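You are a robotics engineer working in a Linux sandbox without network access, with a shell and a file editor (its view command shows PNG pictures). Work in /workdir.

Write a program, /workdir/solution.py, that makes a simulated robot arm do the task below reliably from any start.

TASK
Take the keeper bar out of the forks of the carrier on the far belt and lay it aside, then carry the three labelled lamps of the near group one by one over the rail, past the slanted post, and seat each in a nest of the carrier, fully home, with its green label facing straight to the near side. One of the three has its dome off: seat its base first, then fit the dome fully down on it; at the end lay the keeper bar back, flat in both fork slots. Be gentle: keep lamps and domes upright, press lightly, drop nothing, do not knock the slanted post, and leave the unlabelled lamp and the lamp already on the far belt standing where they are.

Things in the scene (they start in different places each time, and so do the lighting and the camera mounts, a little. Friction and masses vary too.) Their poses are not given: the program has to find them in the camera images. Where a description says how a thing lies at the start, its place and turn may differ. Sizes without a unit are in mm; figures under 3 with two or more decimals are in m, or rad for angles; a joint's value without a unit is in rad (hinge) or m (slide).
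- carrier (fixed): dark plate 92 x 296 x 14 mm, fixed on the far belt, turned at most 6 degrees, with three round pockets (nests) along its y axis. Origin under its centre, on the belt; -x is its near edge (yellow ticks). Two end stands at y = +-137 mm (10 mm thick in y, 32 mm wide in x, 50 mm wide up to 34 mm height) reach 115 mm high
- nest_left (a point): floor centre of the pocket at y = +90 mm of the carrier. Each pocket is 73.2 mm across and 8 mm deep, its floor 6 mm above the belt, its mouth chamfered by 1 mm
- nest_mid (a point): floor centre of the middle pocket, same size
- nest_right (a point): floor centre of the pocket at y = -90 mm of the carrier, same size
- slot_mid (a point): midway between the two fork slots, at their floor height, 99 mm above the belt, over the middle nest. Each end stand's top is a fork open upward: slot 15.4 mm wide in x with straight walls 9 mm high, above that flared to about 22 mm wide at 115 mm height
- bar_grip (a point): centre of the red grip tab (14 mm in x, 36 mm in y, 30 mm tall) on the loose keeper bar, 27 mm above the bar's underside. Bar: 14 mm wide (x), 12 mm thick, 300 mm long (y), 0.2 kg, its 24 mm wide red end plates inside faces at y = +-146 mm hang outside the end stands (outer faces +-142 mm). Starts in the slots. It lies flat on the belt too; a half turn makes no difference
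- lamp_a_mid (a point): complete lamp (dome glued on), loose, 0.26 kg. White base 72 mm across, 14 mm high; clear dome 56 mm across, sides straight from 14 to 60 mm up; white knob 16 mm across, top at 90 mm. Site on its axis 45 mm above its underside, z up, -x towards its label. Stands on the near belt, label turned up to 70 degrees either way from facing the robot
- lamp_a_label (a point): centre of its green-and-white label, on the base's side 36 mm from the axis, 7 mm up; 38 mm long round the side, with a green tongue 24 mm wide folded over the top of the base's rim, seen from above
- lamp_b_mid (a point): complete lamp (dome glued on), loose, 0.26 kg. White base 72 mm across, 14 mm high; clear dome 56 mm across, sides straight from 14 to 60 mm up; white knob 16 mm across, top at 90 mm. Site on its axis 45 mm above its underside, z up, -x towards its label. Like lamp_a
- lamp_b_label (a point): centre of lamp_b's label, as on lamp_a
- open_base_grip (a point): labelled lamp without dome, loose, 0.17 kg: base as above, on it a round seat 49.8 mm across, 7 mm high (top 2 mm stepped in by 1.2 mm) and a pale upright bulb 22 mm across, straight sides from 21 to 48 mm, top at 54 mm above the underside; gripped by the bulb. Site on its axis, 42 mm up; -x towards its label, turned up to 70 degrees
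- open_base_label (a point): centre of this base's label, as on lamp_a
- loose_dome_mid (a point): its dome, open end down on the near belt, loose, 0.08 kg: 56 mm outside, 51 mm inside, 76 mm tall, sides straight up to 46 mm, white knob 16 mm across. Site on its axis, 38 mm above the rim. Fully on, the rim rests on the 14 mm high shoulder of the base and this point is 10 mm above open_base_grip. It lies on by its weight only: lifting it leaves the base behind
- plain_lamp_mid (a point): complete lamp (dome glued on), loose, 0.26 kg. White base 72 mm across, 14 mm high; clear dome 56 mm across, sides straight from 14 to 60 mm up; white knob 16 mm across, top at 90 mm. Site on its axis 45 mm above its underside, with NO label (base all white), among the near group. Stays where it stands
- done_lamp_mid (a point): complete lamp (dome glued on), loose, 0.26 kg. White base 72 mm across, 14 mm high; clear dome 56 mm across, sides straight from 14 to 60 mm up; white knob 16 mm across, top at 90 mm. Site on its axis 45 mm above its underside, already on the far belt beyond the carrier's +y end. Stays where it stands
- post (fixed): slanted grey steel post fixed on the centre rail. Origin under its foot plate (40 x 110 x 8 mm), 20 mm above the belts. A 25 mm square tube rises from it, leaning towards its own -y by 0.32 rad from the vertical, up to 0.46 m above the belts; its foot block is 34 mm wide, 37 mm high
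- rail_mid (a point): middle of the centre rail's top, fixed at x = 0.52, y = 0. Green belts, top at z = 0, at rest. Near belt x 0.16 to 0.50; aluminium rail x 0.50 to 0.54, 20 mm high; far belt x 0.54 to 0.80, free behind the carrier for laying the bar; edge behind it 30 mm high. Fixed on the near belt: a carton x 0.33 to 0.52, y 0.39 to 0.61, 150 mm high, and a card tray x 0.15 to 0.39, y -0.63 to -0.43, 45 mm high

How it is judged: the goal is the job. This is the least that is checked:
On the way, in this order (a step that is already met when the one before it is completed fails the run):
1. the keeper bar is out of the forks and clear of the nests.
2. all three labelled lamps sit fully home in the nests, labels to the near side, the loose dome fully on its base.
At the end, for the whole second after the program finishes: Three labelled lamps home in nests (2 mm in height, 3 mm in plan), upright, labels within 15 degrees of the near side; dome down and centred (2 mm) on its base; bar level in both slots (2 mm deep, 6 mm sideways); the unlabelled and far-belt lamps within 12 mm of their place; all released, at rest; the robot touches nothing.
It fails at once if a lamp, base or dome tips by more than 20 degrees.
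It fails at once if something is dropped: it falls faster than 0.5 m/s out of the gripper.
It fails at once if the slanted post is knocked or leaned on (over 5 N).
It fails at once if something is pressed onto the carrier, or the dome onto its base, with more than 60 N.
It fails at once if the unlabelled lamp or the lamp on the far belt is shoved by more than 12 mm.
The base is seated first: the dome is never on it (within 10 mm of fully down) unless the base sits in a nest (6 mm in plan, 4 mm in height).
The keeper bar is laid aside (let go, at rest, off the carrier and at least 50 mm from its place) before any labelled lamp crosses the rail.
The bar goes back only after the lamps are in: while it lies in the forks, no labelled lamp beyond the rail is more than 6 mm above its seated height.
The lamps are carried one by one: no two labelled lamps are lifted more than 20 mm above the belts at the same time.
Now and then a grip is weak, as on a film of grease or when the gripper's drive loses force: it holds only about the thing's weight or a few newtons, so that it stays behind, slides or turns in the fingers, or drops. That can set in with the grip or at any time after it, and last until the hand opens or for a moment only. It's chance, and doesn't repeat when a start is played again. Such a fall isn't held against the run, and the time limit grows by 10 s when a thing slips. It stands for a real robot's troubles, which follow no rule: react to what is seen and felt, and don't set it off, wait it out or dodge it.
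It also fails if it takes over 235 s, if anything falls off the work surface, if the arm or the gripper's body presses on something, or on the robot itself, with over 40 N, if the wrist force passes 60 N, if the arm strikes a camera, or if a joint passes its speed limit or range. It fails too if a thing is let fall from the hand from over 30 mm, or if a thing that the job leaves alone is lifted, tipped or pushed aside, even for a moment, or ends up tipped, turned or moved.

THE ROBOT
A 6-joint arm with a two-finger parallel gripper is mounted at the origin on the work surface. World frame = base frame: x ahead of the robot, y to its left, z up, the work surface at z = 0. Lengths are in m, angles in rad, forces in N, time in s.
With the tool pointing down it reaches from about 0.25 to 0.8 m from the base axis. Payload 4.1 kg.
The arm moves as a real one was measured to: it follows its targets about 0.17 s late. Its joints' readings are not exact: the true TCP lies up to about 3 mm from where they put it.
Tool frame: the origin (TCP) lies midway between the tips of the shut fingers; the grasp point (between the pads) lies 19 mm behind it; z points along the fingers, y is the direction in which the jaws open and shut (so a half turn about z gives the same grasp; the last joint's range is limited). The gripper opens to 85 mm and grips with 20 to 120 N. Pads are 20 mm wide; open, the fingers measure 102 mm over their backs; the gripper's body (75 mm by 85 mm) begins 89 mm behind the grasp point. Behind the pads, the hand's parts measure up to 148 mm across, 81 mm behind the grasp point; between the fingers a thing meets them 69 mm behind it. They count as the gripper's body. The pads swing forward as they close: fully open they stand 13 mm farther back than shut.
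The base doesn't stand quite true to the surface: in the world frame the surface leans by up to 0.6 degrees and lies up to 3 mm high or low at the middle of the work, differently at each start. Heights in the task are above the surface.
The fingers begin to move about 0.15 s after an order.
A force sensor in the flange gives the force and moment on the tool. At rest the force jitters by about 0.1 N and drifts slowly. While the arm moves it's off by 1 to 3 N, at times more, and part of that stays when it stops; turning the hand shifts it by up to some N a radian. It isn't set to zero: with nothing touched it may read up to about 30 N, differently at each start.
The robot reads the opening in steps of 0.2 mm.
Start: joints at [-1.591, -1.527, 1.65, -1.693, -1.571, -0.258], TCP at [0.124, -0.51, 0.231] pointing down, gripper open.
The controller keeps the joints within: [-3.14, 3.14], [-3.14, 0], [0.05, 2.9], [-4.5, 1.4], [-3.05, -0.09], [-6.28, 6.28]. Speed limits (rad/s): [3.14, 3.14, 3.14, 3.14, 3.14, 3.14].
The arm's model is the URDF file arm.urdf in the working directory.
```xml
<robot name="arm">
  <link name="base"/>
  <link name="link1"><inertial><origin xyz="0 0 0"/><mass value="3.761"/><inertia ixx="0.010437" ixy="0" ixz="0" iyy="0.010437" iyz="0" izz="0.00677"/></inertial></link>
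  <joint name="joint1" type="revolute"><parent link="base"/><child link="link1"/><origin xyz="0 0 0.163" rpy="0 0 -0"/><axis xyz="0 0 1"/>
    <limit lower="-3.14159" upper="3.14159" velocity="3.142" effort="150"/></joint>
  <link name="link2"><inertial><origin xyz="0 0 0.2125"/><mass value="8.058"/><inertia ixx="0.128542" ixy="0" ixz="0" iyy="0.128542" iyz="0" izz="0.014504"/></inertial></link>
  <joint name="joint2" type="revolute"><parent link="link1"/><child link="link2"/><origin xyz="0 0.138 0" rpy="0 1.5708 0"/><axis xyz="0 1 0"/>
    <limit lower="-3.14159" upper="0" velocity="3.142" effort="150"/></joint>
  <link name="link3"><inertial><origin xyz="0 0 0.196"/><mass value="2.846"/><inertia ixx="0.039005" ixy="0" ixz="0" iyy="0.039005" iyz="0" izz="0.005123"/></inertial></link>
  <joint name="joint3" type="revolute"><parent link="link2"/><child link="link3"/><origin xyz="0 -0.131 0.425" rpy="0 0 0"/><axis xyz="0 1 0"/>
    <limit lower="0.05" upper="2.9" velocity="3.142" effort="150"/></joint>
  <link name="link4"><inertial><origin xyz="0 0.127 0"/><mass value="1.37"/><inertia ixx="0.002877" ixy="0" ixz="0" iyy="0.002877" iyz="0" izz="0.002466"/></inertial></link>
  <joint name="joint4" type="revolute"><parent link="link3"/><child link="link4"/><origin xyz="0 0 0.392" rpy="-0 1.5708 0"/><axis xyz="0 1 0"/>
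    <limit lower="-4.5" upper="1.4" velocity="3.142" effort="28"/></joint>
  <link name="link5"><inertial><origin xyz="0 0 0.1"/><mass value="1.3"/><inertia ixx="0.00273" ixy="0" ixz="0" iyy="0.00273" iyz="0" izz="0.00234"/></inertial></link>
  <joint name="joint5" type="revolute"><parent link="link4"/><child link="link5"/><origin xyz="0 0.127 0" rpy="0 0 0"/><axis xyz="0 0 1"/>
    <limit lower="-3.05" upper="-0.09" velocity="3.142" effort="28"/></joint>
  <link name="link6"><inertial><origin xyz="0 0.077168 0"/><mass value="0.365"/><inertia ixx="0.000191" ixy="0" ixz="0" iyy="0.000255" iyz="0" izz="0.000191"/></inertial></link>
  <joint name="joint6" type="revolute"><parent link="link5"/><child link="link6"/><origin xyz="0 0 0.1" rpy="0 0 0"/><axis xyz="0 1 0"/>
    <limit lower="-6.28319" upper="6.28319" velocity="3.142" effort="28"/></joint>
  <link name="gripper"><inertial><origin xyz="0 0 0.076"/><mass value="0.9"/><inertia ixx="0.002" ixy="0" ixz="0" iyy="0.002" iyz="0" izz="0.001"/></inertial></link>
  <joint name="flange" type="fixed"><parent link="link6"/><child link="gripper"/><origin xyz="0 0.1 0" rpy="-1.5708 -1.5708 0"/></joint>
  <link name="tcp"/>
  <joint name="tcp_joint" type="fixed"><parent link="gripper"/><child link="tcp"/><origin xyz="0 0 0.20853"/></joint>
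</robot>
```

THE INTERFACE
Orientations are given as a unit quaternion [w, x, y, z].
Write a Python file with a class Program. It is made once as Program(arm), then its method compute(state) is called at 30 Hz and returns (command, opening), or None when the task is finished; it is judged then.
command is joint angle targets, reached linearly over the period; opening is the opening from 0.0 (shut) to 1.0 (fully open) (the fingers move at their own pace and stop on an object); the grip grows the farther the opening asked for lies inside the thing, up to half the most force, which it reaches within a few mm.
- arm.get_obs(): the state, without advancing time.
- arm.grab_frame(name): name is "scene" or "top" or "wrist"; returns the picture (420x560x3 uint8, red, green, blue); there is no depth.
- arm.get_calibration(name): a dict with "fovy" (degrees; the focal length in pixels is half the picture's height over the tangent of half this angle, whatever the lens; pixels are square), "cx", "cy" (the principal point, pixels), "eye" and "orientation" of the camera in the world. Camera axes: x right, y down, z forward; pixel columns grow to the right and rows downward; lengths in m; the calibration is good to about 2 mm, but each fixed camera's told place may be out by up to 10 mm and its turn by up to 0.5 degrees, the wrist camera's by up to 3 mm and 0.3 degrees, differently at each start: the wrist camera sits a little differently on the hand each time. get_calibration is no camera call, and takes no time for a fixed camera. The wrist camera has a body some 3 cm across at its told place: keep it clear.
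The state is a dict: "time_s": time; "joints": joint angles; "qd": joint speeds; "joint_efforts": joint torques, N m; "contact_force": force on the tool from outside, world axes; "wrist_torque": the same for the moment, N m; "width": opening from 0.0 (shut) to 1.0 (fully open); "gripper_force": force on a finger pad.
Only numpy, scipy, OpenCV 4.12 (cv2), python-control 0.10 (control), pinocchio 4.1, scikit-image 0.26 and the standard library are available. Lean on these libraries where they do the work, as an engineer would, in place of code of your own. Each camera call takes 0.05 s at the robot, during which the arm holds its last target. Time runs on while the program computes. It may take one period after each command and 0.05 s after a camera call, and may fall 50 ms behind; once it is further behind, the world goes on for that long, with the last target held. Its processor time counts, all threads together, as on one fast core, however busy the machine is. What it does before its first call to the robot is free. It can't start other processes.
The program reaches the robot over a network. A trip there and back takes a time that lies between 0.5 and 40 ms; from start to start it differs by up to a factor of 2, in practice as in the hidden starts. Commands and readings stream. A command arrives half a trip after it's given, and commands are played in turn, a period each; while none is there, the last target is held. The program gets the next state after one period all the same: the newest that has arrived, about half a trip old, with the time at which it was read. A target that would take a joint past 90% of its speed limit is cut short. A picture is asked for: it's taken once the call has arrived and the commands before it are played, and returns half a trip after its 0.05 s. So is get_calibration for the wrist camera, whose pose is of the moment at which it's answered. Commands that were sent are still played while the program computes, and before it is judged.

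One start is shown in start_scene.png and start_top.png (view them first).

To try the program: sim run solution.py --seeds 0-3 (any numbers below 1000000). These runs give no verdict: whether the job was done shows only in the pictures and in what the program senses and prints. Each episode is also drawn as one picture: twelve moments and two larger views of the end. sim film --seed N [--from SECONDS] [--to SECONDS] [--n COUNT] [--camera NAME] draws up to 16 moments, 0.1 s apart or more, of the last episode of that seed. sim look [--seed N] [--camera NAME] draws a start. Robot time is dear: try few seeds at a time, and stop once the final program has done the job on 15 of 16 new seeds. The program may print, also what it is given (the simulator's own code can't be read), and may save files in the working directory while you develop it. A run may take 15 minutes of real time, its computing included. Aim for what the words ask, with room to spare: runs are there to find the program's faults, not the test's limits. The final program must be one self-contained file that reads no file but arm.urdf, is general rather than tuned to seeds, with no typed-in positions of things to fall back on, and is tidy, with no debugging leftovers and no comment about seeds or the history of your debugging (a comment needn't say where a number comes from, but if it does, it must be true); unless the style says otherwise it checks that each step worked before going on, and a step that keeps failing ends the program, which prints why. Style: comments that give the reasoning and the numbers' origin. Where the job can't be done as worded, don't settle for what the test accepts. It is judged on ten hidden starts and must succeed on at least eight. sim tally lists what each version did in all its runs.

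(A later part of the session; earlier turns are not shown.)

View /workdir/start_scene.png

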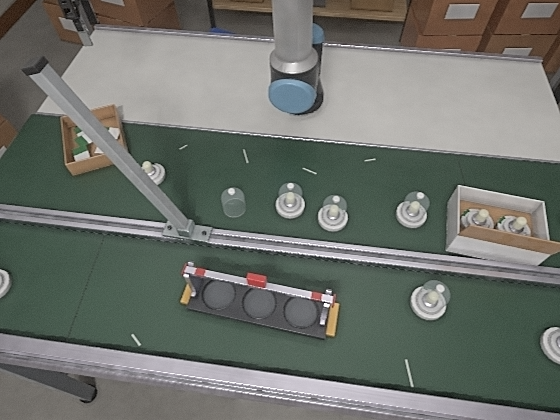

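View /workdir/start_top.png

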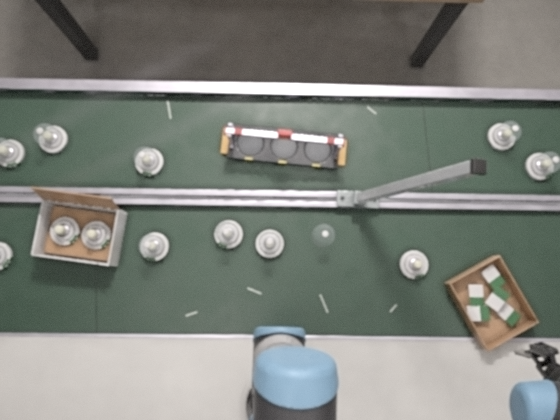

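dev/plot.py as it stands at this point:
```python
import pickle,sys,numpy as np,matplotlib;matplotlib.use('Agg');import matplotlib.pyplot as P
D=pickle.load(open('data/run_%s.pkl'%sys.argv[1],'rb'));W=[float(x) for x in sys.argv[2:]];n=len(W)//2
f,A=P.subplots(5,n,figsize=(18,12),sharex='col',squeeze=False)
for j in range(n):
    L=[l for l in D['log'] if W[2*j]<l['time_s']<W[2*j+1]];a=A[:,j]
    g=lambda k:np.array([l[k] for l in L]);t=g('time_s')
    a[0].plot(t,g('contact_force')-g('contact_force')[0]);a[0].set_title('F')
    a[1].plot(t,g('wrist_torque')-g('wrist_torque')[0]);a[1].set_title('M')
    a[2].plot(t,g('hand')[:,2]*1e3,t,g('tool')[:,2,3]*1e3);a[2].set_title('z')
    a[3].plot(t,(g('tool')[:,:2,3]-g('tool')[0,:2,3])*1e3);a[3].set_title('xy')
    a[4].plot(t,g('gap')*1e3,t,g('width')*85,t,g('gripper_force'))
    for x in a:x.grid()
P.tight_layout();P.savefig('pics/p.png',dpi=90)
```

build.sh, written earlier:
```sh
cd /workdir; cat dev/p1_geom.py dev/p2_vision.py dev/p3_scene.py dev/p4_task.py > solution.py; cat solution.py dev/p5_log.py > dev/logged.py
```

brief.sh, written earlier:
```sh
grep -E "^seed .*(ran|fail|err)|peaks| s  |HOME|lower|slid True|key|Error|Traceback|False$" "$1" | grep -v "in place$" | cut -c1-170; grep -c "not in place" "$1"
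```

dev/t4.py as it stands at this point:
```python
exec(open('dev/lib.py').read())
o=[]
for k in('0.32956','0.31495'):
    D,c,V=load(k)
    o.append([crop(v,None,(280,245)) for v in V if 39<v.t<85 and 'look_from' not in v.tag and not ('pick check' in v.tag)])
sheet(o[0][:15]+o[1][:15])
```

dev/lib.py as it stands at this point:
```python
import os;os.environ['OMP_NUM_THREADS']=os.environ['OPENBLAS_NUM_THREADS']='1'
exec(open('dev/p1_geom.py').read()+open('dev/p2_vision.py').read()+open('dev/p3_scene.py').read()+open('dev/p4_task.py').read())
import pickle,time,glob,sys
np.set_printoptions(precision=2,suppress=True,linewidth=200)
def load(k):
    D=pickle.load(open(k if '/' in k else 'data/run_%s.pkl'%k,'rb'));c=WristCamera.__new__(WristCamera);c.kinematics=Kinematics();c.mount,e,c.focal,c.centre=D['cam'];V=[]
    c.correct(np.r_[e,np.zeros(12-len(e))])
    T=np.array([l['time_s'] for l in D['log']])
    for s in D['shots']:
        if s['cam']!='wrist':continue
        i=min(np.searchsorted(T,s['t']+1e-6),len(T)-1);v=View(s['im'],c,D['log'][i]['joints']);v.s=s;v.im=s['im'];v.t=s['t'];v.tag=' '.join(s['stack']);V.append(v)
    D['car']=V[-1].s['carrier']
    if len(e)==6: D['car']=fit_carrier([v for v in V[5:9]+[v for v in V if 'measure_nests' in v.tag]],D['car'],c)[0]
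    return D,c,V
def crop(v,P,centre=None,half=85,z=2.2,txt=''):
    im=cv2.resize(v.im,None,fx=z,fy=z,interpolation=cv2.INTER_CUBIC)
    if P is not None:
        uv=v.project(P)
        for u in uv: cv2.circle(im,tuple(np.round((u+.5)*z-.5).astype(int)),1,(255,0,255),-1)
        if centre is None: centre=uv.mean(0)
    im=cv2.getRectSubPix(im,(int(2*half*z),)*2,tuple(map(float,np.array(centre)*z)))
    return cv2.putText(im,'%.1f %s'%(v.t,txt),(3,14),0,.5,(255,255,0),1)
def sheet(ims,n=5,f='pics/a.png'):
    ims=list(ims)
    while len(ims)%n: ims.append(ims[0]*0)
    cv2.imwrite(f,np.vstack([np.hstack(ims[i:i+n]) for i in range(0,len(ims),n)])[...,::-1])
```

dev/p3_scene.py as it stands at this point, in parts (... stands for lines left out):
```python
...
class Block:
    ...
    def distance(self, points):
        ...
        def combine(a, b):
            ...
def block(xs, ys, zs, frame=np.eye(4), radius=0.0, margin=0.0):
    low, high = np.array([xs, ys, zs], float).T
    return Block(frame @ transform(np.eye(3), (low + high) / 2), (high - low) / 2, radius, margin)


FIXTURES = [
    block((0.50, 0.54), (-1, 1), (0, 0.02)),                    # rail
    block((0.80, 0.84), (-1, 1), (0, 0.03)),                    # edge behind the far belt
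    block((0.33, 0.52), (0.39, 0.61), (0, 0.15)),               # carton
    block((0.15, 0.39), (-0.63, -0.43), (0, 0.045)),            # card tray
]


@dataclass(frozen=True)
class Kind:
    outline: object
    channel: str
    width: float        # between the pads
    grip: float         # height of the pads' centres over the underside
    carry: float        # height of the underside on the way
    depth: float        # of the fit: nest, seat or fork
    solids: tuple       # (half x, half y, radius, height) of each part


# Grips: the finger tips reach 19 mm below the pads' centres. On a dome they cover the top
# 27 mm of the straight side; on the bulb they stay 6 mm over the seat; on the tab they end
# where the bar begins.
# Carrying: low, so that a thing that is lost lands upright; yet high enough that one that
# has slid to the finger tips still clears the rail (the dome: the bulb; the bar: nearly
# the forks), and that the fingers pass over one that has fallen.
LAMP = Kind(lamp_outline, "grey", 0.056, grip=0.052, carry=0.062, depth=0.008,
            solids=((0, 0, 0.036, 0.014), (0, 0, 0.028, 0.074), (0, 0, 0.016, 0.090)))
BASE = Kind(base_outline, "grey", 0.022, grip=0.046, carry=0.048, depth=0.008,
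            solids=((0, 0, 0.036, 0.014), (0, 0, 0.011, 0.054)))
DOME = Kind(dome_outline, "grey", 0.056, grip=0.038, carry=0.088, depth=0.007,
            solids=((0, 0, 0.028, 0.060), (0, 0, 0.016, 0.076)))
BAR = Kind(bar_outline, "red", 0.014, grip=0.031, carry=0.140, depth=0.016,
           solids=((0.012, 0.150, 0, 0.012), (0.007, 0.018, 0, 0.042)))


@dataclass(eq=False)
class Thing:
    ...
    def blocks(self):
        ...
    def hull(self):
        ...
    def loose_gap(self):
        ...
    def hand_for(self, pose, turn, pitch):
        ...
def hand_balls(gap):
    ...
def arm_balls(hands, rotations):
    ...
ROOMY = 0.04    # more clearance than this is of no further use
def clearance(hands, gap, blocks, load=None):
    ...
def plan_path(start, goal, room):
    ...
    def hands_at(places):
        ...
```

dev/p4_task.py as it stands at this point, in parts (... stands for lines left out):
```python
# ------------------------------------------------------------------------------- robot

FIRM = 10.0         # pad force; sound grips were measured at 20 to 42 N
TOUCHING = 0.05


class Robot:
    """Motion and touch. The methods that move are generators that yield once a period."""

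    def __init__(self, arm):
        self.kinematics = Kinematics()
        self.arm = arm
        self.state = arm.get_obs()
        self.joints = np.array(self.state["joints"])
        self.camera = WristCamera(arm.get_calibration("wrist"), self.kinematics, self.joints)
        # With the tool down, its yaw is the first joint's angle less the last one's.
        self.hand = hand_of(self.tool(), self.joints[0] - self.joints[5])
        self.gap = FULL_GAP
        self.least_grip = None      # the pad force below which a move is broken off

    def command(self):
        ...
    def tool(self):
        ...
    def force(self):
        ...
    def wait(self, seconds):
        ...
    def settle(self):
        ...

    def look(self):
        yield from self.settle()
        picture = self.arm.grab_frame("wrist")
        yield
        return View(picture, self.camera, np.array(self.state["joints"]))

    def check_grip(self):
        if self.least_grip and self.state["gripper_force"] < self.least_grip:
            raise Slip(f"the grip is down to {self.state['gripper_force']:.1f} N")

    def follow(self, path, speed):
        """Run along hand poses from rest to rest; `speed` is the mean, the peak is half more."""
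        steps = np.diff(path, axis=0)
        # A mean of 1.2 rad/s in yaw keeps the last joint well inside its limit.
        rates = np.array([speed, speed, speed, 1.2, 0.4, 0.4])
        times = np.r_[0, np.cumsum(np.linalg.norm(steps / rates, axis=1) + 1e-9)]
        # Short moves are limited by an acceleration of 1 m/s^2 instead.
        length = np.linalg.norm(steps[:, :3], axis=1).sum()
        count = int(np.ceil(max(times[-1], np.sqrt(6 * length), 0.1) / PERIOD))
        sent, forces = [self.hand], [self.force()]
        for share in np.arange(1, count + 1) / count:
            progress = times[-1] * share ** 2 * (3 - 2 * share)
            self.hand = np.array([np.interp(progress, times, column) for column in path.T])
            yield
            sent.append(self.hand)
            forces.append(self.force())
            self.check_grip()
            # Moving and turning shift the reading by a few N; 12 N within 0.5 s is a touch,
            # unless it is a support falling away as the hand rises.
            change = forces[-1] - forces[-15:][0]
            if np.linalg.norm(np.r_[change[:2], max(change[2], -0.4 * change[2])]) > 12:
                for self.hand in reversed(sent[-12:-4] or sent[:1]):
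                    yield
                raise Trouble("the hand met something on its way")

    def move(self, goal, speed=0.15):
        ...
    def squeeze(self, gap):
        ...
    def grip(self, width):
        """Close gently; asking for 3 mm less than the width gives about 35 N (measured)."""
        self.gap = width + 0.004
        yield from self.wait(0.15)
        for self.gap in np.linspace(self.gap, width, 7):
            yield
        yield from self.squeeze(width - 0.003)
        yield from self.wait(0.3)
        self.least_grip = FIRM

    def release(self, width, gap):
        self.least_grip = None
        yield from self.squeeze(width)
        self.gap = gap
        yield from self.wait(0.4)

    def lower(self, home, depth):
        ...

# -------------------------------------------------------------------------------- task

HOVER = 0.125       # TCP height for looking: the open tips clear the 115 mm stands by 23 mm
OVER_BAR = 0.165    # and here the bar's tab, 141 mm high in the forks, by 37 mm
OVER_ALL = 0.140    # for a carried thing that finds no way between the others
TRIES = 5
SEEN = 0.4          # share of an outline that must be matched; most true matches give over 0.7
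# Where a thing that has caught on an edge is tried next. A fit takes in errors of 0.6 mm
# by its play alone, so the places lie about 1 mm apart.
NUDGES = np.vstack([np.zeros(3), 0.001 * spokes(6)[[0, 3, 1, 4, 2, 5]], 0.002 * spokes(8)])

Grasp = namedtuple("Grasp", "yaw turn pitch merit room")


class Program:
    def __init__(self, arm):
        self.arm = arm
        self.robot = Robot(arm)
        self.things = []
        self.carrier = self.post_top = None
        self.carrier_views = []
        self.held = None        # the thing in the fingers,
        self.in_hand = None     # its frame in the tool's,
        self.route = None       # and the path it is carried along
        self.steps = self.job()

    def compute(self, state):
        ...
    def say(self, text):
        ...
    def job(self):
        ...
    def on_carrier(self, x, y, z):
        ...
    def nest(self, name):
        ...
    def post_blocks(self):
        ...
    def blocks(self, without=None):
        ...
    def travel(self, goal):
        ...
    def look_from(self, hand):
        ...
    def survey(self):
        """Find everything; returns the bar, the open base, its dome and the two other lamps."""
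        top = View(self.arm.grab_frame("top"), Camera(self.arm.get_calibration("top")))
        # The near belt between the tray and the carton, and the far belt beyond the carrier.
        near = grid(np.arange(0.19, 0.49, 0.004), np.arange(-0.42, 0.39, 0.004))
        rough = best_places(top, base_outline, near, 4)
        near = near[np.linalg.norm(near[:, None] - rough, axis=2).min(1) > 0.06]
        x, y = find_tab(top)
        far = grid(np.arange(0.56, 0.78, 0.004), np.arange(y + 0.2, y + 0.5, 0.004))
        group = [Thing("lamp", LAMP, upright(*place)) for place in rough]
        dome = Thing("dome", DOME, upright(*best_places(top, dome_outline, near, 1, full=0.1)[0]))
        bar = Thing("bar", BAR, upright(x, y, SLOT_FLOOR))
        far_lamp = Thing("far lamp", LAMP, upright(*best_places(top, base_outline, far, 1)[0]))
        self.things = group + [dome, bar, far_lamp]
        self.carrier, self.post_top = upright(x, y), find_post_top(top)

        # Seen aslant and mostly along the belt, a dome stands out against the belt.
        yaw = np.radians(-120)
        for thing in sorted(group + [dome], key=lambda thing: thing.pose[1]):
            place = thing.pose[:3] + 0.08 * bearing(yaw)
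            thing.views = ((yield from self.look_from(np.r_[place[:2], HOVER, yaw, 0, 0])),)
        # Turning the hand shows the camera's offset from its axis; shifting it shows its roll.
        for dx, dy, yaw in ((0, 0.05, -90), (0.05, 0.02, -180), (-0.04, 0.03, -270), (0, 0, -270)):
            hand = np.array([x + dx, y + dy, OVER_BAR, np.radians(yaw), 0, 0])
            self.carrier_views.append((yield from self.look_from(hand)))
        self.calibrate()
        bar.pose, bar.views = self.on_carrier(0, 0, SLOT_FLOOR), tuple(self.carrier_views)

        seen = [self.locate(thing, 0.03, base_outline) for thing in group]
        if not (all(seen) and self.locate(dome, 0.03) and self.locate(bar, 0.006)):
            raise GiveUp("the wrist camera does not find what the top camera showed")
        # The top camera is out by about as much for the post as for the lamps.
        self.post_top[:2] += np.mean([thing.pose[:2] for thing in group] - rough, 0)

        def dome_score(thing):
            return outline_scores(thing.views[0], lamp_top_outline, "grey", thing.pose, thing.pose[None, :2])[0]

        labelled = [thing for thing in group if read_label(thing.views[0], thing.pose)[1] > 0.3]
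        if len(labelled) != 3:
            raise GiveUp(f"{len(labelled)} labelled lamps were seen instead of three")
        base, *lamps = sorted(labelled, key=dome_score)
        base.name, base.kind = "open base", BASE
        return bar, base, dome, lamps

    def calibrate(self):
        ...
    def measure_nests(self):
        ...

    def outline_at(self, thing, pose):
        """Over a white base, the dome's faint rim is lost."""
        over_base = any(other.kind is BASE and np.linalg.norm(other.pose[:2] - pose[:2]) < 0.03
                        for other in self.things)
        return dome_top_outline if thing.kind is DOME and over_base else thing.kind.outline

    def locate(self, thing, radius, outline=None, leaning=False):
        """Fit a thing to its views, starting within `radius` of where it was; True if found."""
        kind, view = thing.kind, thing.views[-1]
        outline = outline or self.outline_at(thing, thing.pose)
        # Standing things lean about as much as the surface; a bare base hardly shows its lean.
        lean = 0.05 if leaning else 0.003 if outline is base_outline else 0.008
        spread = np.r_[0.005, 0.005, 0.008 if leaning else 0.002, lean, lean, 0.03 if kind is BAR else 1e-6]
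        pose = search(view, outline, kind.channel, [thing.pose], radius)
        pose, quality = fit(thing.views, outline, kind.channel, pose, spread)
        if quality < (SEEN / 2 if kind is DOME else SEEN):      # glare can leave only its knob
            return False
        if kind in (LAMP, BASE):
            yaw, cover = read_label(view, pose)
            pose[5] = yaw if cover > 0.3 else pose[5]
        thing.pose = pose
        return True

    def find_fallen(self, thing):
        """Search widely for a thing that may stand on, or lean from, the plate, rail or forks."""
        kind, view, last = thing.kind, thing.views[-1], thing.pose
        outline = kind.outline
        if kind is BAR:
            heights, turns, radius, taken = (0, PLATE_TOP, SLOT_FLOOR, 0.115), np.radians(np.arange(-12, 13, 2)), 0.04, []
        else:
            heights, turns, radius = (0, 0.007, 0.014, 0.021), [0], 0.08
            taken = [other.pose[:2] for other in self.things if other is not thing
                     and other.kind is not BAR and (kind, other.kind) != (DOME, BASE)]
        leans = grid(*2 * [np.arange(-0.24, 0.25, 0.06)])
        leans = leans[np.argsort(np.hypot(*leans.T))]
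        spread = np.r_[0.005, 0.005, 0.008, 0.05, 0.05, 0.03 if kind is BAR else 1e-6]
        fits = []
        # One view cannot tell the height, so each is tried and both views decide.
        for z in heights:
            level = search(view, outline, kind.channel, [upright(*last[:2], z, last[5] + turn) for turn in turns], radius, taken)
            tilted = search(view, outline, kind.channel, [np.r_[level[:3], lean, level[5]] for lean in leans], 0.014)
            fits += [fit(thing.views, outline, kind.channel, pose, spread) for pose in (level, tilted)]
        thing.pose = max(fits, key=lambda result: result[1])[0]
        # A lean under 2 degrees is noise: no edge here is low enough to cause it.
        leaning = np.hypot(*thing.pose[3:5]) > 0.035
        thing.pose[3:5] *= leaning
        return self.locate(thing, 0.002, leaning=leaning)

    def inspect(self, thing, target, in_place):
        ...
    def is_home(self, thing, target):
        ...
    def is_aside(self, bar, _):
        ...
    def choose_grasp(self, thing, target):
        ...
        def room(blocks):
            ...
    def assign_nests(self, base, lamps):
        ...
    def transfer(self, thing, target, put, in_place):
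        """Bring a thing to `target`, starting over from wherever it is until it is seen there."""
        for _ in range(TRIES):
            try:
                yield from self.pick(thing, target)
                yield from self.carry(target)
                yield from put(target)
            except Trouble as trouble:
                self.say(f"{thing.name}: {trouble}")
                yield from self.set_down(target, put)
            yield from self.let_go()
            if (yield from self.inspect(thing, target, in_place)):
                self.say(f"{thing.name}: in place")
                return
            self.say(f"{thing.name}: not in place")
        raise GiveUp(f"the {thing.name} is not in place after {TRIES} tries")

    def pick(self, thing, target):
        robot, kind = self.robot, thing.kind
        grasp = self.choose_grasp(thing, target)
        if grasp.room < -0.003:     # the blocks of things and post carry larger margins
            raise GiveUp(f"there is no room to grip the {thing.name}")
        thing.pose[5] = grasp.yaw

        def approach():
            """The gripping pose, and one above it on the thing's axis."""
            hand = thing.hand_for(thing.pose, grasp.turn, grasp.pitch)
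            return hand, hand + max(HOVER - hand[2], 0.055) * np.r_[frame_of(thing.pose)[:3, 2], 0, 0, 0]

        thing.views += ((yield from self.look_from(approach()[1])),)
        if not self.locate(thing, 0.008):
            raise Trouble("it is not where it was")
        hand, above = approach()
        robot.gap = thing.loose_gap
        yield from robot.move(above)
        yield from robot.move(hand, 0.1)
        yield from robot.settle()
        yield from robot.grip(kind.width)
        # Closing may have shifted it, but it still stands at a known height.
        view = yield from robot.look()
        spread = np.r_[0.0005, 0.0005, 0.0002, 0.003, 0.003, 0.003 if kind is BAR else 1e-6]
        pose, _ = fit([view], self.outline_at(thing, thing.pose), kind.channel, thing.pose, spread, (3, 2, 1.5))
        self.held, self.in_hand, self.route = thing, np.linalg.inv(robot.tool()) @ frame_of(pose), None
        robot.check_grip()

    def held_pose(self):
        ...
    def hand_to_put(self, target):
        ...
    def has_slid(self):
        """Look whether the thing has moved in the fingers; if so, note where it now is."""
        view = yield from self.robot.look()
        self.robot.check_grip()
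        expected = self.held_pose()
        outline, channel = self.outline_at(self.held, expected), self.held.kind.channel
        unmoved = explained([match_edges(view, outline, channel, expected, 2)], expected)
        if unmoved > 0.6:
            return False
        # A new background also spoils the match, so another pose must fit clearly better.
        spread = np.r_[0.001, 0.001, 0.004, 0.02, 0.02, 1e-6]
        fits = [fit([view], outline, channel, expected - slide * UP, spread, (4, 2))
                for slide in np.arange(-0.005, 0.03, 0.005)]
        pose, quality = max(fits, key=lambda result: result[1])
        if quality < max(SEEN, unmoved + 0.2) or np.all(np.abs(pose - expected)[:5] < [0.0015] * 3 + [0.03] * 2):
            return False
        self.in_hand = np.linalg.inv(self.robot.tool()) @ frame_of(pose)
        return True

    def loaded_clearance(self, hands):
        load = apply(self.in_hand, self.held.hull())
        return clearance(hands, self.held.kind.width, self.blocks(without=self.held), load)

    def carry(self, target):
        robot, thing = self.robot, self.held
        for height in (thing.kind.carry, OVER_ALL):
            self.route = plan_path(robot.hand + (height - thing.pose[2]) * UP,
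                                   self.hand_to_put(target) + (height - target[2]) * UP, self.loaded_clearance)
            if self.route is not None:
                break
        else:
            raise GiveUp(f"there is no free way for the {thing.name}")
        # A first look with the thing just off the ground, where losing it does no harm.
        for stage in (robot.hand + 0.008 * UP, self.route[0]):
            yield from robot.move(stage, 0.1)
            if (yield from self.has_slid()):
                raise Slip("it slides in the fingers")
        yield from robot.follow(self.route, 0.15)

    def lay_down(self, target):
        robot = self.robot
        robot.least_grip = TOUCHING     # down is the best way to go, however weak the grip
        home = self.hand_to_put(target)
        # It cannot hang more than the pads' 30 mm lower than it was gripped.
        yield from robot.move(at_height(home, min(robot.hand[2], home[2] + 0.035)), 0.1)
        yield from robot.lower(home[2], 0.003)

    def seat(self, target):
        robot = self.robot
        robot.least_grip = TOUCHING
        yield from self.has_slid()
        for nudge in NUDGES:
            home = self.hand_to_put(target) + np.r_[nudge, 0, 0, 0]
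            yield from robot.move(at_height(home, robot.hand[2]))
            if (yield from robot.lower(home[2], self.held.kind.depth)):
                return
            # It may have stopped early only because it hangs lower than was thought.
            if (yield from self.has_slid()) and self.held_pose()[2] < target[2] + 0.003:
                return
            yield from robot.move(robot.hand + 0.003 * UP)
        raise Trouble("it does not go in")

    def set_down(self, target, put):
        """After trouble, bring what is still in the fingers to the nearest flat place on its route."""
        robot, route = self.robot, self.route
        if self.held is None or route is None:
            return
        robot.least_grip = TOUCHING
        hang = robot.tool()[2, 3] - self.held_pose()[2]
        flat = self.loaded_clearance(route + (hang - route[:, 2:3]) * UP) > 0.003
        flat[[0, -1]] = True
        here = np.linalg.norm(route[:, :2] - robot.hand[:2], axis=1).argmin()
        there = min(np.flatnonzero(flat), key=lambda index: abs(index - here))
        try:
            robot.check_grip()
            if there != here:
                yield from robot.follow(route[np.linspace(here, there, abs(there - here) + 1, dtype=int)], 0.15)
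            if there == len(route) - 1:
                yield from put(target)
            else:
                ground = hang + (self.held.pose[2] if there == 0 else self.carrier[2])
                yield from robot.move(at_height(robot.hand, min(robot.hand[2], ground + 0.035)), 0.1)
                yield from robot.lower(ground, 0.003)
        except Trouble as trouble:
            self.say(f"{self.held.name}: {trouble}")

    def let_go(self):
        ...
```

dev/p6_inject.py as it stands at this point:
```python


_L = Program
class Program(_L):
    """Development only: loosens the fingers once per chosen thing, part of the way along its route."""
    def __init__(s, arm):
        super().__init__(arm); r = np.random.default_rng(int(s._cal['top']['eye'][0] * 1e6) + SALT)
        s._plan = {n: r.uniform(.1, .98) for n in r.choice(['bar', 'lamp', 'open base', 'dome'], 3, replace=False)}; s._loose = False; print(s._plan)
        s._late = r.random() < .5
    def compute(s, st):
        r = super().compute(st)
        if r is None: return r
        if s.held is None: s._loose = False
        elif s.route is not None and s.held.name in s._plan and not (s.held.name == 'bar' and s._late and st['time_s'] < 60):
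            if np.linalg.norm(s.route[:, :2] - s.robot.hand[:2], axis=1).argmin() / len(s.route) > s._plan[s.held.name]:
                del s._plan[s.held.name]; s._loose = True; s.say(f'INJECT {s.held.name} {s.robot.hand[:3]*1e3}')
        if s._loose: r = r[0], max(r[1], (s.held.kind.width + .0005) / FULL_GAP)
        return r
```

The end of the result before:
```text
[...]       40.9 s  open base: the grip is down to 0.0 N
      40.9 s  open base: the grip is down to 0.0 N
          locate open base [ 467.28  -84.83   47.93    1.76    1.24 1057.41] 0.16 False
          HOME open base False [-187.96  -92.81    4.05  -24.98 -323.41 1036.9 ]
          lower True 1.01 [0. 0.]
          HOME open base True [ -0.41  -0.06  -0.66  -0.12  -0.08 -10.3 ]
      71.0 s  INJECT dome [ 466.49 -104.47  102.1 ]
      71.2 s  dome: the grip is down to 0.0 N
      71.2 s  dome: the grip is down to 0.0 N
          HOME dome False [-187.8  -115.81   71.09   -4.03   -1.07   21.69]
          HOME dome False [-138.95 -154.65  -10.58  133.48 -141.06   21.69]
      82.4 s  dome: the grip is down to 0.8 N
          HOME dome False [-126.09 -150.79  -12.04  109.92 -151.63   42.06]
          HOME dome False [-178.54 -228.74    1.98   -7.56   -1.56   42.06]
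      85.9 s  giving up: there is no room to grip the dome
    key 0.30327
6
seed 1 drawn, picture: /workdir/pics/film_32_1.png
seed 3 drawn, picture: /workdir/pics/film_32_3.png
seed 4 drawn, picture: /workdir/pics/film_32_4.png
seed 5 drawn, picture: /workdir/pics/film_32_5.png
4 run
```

```bash
cd /workdir; mkdir -p data/v4; cp data/run_0.3{0201,0524,0071,0327}.pkl data/v4; cat > dev/t13.py <<'E'
exec(open('dev/lib.py').read())
o=[]
for k,a,b in(('0.30524',23,30),('0.30071',88,99),('0.30327',71.5,88)):
    D,c,V=load(k);o+=[cv2.putText(v.im.copy(),'%s %.1f'%(k,v.t),(5,20),0,.6,(255,255,0),2) for v in V if a<v.t<b]
sheet(o,4)
E
python3 dev/t13.py; python3 dev/plot.py 0.30071 86 92 91 98; sim film --seed 5 --from 70.8 --to 72.3 --n 12
```

View /workdir/pics/a.png

View /workdir/pics/p.png

```text
picture: /workdir/pics/part_1_5.png
```

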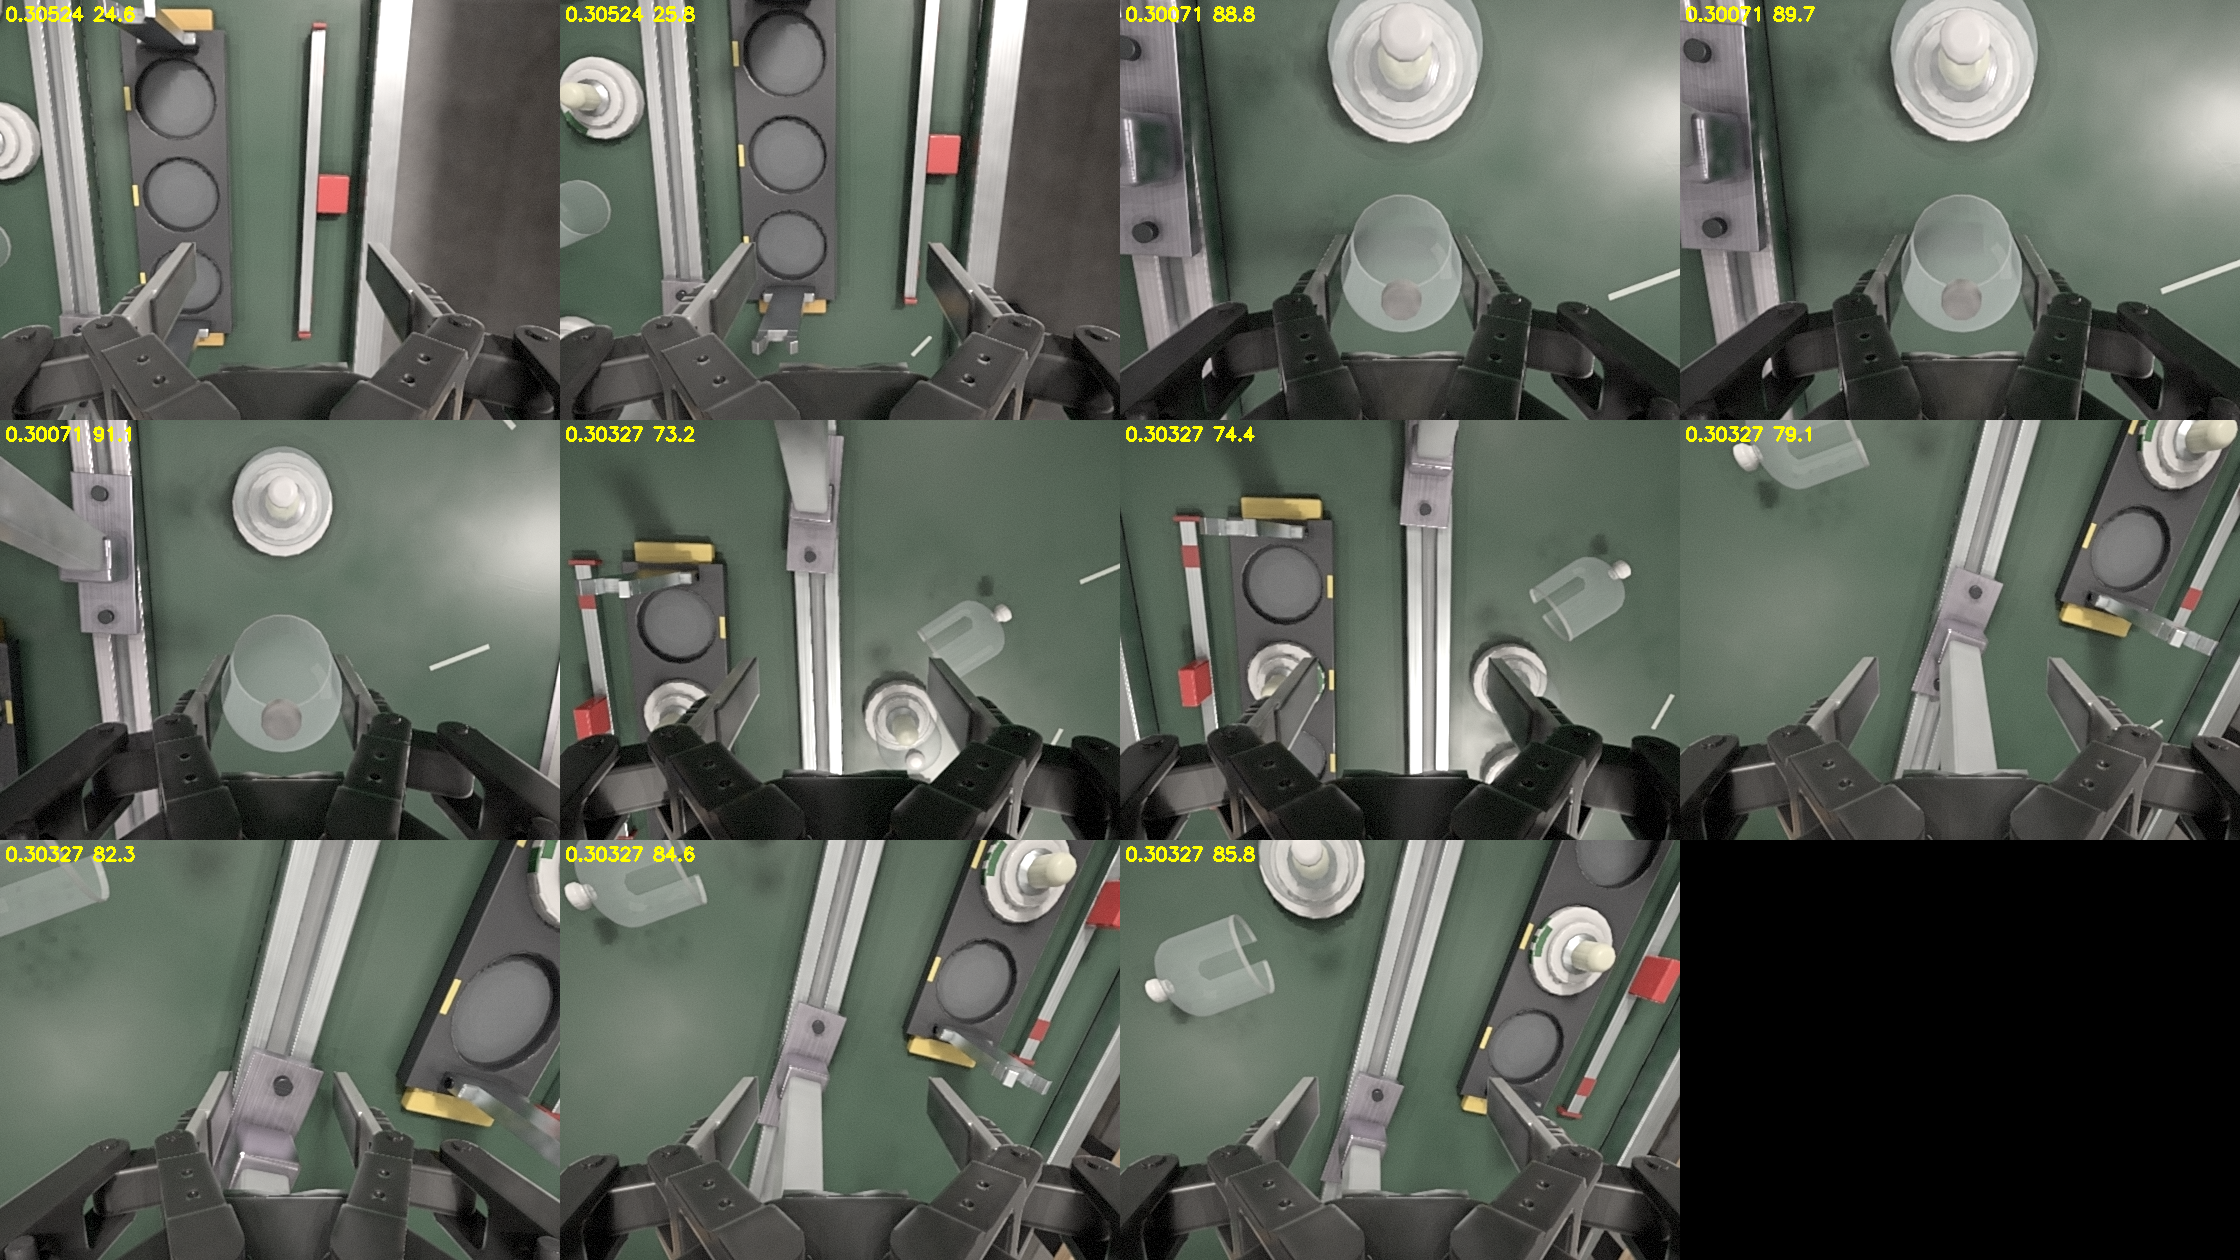

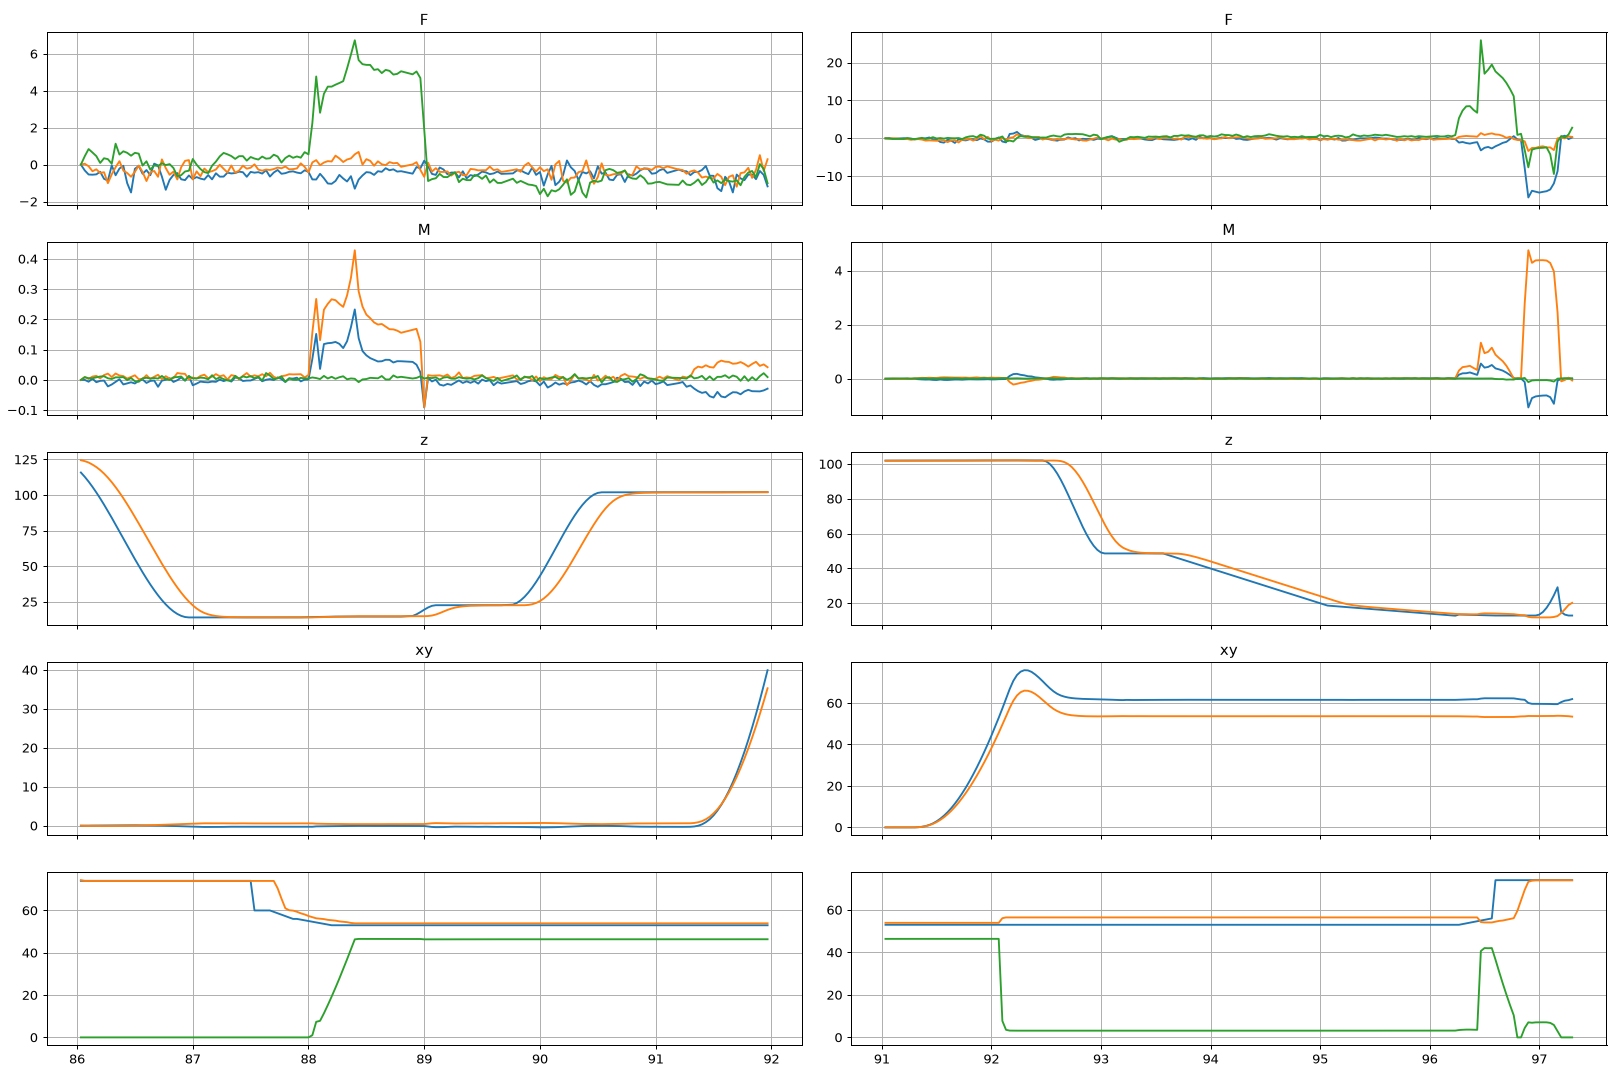

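```bash
cd /workdir; grep -B1 "HOME.*False" data/o2.txt | grep locate | cut -c1-110; python3 - <<'E'
exec(open('dev/ed.py').read())
s=open('dev/p3_scene.py').read()
s=rep(s,"grip=0.038, carry=0.088","grip=0.042, carry=0.084")
s=sub(s,"# Grips: the finger","# Carrying",'''# Grips: the finger tips reach 19 mm below the pads' centres. On a lamp they cover the top
# 27 mm of the straight side; on the loose dome they stay above the rail; on the bulb 6 mm
# over the seat; on the tab they end where the bar begins.
''')
open('dev/p3_scene.py','w').write(s)
s=open('dev/p4_task.py').read()
s=sub(s,"FIRM = 10.0","class Robot","").replace("robot\n\nclass Robot","robot\n\nclass Robot")
s=rep(s,"        self.least_grip = None      # the pad force below which a move is broken off\n","        self.holding = False        # a move is broken off if the thing is lost,\n        self.needs_firm = False     # or already if the grip weakens\n")
s=sub(s,"    def check_grip","    def follow",'''    def check_grip(self):
        """Sound grips were measured at over 20 N. Empty fingers close to where they are told."""
        force, spare = self.state["gripper_force"], self.state["width"] * FULL_GAP - self.gap
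        if self.holding and force < 0.05 and spare < 0.0008:
            raise Slip("it has left the fingers")
        if self.holding and self.needs_firm and force < 10:
            raise Slip(f"the grip is down to {force:.1f} N")

''')
s=rep(s,"        self.least_grip = FIRM\n",'''        if self.state["gripper_force"] < 25:    # the loose dome is narrower some ways round
            yield from self.squeeze(width - 0.004)
            yield from self.wait(0.2)
        self.holding = self.needs_firm = True
''')
s=rep(s,"        self.least_grip = None\n","        self.holding = False\n")
s=s.replace("robot.least_grip = TOUCHING     #","robot.needs_firm = False    #").replace("robot.least_grip = TOUCHING","robot.needs_firm = False")
s=sub(s,"SEEN = 0.4","# Where a thing",'''# Shares of an outline that must be matched. True matches mostly gave over 0.7 and clutter
# up to about 0.4, so a wide search needs more; glare can leave only a dome's knob.
SURE, SEEN, GLIMPSED = 0.55, 0.4, 0.2
''')
s=rep(s,"def locate(self, thing, radius, outline=None, leaning=False):","def locate(self, thing, radius, needed=SEEN, outline=None, leaning=False):")
s=rep(s,"if quality < (SEEN / 2 if kind is DOME else SEEN):      # glare can leave only its knob","if quality < needed:")
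s=rep(s,"self.locate(thing, 0.03, base_outline)","self.locate(thing, 0.03, outline=base_outline)")
s=rep(s,"self.locate(dome, 0.03)","self.locate(dome, 0.03, GLIMPSED)")
s=rep(s,"self.locate(thing, 0.008)","self.locate(thing, 0.008, GLIMPSED if kind is DOME else SEEN)")
s=rep(s,"return self.locate(thing, 0.002, leaning=leaning)","return self.locate(thing, 0.002, SURE, leaning=leaning) and thing.pose[2] > self.carrier[2] - 0.008")
s=rep(s,"        self.route = None       # and","        self.match = None       # how well its outline matched there,\n        self.route = None       # and")
s=rep(s,"        pose, _ = fit([view], self.outline_at(thing, thing.pose), kind.channel, thing.pose, spread, (3, 2, 1.5))","        outline = self.outline_at(thing, thing.pose)\n        pose, self.match = fit([view], outline, kind.channel, thing.pose, spread, (3, 2, 1.5))")
s=sub(s,"        expected = self.held_pose()\n        outline, channel","        pose, quality = max(fits",'''        kind, expected = self.held.kind, self.held_pose()
        outline = self.outline_at(self.held, expected)
        unmoved = explained([match_edges(view, outline, kind.channel, expected, 2)], expected)
        if unmoved > 0.75 * self.match:
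            return False

        # Between the pads it can slide down, and swing about the jaws' axis.
        frame, jaws = frame_of(expected), self.robot.tool()[:3, 1]
        pads = apply(frame, kind.grip * EZ)
        swings = [pin.exp3(angle * jaws) for angle in np.radians(np.arange(-14, 15, 2))]
        guesses = [pose_of(transform(swing, pads - swing @ pads - slide * EZ) @ frame)
                   for swing in swings for slide in np.arange(-0.006, 0.028, 0.003)]
        guesses.sort(key=lambda pose: -outline_scores(view, outline, kind.channel, pose, pose[None, :2])[0])
        spread = np.r_[0.001, 0.001, 0.004, 0.02, 0.02, 1e-6]
        fits = [fit([view], outline, kind.channel, pose, spread, (4, 2)) for pose in guesses[:6]]
        # A new background also spoils the match, so another pose must fit clearly better.
''')
s=sub(s,"        yield from self.has_slid()\n        for nudge","    def set_down",'''        if (yield from self.has_slid()):
            self.say(f"{self.held.name}: it has slid in the fingers; allowing for that")
        for nudge in NUDGES:
            if nudge.any():
                yield from robot.move(robot.hand + 0.003 * UP)
            home = self.hand_to_put(target) + np.r_[nudge, 0, 0, 0]
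            yield from robot.move(at_height(home, robot.hand[2]))
            if (yield from robot.lower(home[2], self.held.kind.depth)):
                return
            # It may have stopped early only because it hangs lower than was thought.
            if (yield from self.has_slid()) and self.held_pose()[2] < target[2] + 0.003:
                return
            self.say(f"{self.held.name}: caught on an edge")

''')
s=rep(s,'''    def loaded_clearance(self, hands):
        load = apply(self.in_hand, self.held.hull())
        return clearance(hands, self.held.kind.width,''','''    def loaded_clearance(self, hands, gap=None):
        load = apply(self.in_hand, self.held.hull())
        return clearance(hands, gap or self.held.kind.width,''')
s=rep(s,"* UP) > 0.003","* UP, self.held.loose_gap) > 0.006")
s=rep(s,'''        except Trouble as trouble:
            self.say(f"{self.held.name}: {trouble}")''','''        except Slip:
            self.say(f"{self.held.name}: lost; looking for it")''')
open('dev/p4_task.py','w').write(s)
s=open('dev/p6_inject.py').read()
s=rep(s,"if s.held is None: s._loose = False","s._z = getattr(s, '_z', 0) + 1 if st['gripper_force'] == 0 else 0\n        if s.held is None or s._z > 0: s._loose = False")
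open('dev/p6_inject.py','w').write(s)
E
sh dev/build.sh 1; sim run dev/logged.py --seeds 3-8,12,13 > data/o3.txt; sh dev/brief.sh data/o3.txt; tail -9 data/o3.txt
```

```text
          locate dome [647.58   5.03  20.43 -74.27 102.85 416.93] 0.92 True
          locate lamp [609.49  77.74  11.54  -0.51   6.45   0.  ] 0.79 True
          locate lamp [520.82   5.65  19.35  -1.79   2.47 279.25] 0.76 True
          locate open base [ 469.25  -79.      7.66  -16.59 -325.87  994.84] 0.86 True
          locate dome [ 468.99 -102.07   88.7     4.37   -3.52  -20.37] 0.25 True
          locate dome [ 517.85 -140.91    7.03  141.87 -143.51  -20.37] 0.3 True
          locate dome [ 530.71 -137.05    5.57  118.31 -154.08   -0.  ] 0.29 True
          locate dome [ 478.25 -215.     19.59    0.83   -4.01   -0.  ] 0.48 True
seed 3: ran (130.32 s, 1.82 s of it while the program computed)
  peaks (forces smoothed over 0.04 s; joint_speed as a share of its limit): {'wrist_N': 5.53, 'joint_speed': 0.57}
          lower True -1.03 [0. 0.]
          lower True 0.47 [0. 0.]
          HOME open base True [-0.28  0.47 -0.32 -0.26  0.37  1.24]
          lower True -0.63 [0. 0.]
          HOME dome True [-0.12 -0.27 -1.19 -5.52  2.38  0.01]
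          lower True -0.42 [0. 0.]
          HOME lamp True [ -0.22   0.01  -1.24  -2.55   3.57 -16.21]
          lower True -0.87 [0. 0.]
          HOME lamp True [-0.33 -0.14 -1.61 -6.92  5.25 71.06]
          lower True -0.43 [0.13 0.  ]
          HOME bar True [ 0.47  0.09 -0.61  0.97  0.3  -1.23]
     128.8 s  the job is done
    key 0.30524
seed 4: ran (139.47 s, 3.37 s of it while the program computed)
  peaks (forces smoothed over 0.04 s; joint_speed as a share of its limit): {'wrist_N': 7.29, 'joint_speed': 0.57}
          lower True -0.35 [0. 0.]
      41.4 s  lamp: the grip is down to 8.7 N
          HOME lamp False [-216.4   126.99   -6.05   -6.77   -0.41  486.62]
          HOME lamp False [-216.38  127.04   -6.15   -5.28   -1.67  486.62]
          lower True -0.55 [0. 0.]
          HOME lamp True [-0.07 -0.2  -1.14 -7.38  1.36 -2.07]
          lower True -0.54 [0. 0.]
          HOME open base True [ 0.01 -0.16 -0.43 -0.23  0.07 -2.07]
          lower True -0.46 [0. 0.]
          HOME dome True [ 0.28 -0.13 -0.72 -4.3  -3.18 -0.01]
          lower True -0.37 [0. 0.]
          HOME lamp True [ -0.17  -0.02  -0.94  -6.96   1.71 -36.98]
          lower True -0.09 [0. 0.]
          HOME bar True [ 0.13 -0.3   0.4   1.12 -0.21  1.54]
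     138.0 s  the job is done
    key 0.30071
seed 5: ran (142.13 s, 3.22 s of it while the program computed)
  peaks (forces smoothed over 0.04 s; joint_speed as a share of its limit): {'wrist_N': 4.77, 'joint_speed': 0.57}
      20.4 s  bar: the grip is down to 6.3 N
          lower True -0.73 [0. 0.]
          lower True 0.42 [0. 0.]
          HOME open base True [-0.45  0.37 -0.66 -0.    0.09  7.2 ]
          lower True -0.24 [0. 0.]
          HOME dome True [ 0.21  0.14 -1.09 -2.99 -2.51 -0.02]
          lower True -0.61 [0. 0.]
          HOME lamp True [-0.06  0.24 -1.36 -2.07  1.74  7.2 ]
          lower True -1.03 [0. 0.]
          HOME lamp True [ 0.02 -0.22 -1.1  -2.89  2.74  7.2 ]
          lower True -0.06 [0. 0.]
          HOME bar True [-0.15  0.06 -0.33 -0.46 -0.23  1.89]
     140.6 s  the job is done
    key 0.30327
seed 6: ran (147.17 s, 3.71 s of it while the program computed)
  peaks (forces smoothed over 0.04 s; joint_speed as a share of its limit): {'wrist_N': 8.78, 'joint_speed': 0.57}
          lower True -0.87 [0. 0.]
          lower True 0.32 [0. 0.]
          HOME lamp True [-0.15  0.16 -0.6  -7.26  4.71 25.36]
          slid True [-0.01 -0.16  4.4 ] 0.21
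      61.2 s  lamp: it slides in the fingers
          lower True 0.13 [0. 0.]
          HOME lamp False [-215.36  202.97   -5.07   -6.55    1.92  112.62]
          HOME lamp False [-215.29  202.98   -5.12   -6.67    0.85  112.62]
          lower True -0.65 [0. 0.]
          HOME lamp True [ 0.   -0.12 -0.84 -6.36  1.98 -9.55]
          lower True -0.92 [0. 0.]
          HOME open base True [ -0.13  -0.91   0.1    0.12  -0.19 -27.  ]
          lower True -0.74 [0. 0.]
          HOME dome True [ 0.58  0.14 -0.64 -0.   -7.66  0.05]
          lower True -0.06 [0. 0.]
          HOME bar True [0.1  0.02 0.26 1.38 0.15 0.85]
     145.7 s  the job is done
    key 0.33788
seed 7: ran (142.27 s, 2.91 s of it while the program computed)
  peaks (forces smoothed over 0.04 s; joint_speed as a share of its limit): {'wrist_N': 8.28, 'joint_speed': 0.57}
          lower True -0.69 [0. 0.]
          lower True -0.28 [0. 0.]
          HOME lamp True [ 0.09  0.39 -1.24 -2.5   0.19  2.87]
      61.8 s  open base: the grip is down to 1.0 N
      61.8 s  open base: lost; looking for it
          locate open base [ 429.77 -136.18   25.46    0.64    0.68  907.6 ] 0.22 False
          HOME open base False [-228.23 -156.4    -7.85  -70.17   51.73  980.25]
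          lower True 1.47 [0.05 0.  ]
          HOME open base True [  0.37   0.55  -0.21  -0.18  -0.74 -32.04]
          lower True -0.29 [0. 0.]
          HOME dome True [ 0.03 -0.34 -0.6  -7.32  3.15 -0.01]
          lower True -0.48 [0. 0.]
          HOME lamp True [ 0.07  0.07 -1.01 -3.    1.06  2.87]
          lower True 0.21 [0. 0.]
          HOME bar True [-0.08  0.04  0.11  0.25 -2.93  1.45]
     140.8 s  the job is done
    key 0.28064
seed 8: ran (128.97 s, 1.74 s of it while the program computed)
  peaks (forces smoothed over 0.04 s; joint_speed as a share of its limit): {'wrist_N': 13.96, 'joint_speed': 0.57}
          lower False 6.17 [-0.18  0.  ]
          lower True -0.44 [0. 0.]
          HOME lamp True [-0.18  0.17 -0.99 -2.52  4.79 11.99]
          lower True 0.1 [0. 0.]
          HOME open base True [ 0.49  0.4  -0.52 -0.2  -0.01 -5.46]
          lower True -0.45 [0. 0.]
          HOME dome True [ 0.25  0.1  -0.78 -0.36 -0.94 -0.  ]
          lower True -0.44 [0. 0.]
          HOME lamp True [-0.33  0.17 -0.73 -1.82  5.61 11.99]
          lower True -0.33 [0. 0.]
          HOME bar True [ 0.33  0.07 -0.38  2.83 -1.73 -0.53]
     127.5 s  the job is done
    key 0.32956
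seed 12: ran (17.42 s, 0.6 s of it while the program computed)
  peaks (forces smoothed over 0.04 s; joint_speed as a share of its limit): {'wrist_N': 0.95, 'joint_speed': 0.53}
      15.9 s  giving up: there is no room to grip the bar
    key 0.30187
seed 13: ran (127.41 s, 2.04 s of it while the program computed)
  peaks (forces smoothed over 0.04 s; joint_speed as a share of its limit): {'wrist_N': 5.29, 'joint_speed': 0.57}
          lower True -0.91 [0. 0.]
          lower True -0.69 [0. 0.]
          HOME lamp True [-0.42  0.19 -1.27 -0.99  7.91 12.49]
          lower True -0.89 [0. 0.]
          HOME lamp True [-0.31  0.28 -1.62  1.13  3.14 12.49]
          lower True -0.07 [0. 0.]
          HOME open base True [ 0.09  0.25 -1.22 -0.08  0.21 12.49]
          lower True -1.09 [0. 0.]
          HOME dome True [ 0.29 -0.57 -1.16 -8.02 -3.67 -0.03]
          lower True 0.16 [0. 0.]
          HOME bar True [-0.06  0.21  0.25  1.54  0.46  2.03]
     126.0 s  the job is done
    key 0.33509
4
seed 3 drawn, picture: /workdir/pics/film_40_3.png
seed 4 drawn, picture: /workdir/pics/film_40_4.png
seed 5 drawn, picture: /workdir/pics/film_40_5.png
seed 6 drawn, picture: /workdir/pics/film_40_6.png
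seed 7 drawn, picture: /workdir/pics/film_40_7.png
seed 8 drawn, picture: /workdir/pics/film_40_8.png
seed 12 drawn, picture: /workdir/pics/film_40_12.png
seed 13 drawn, picture: /workdir/pics/film_40_13.png
8 run
```

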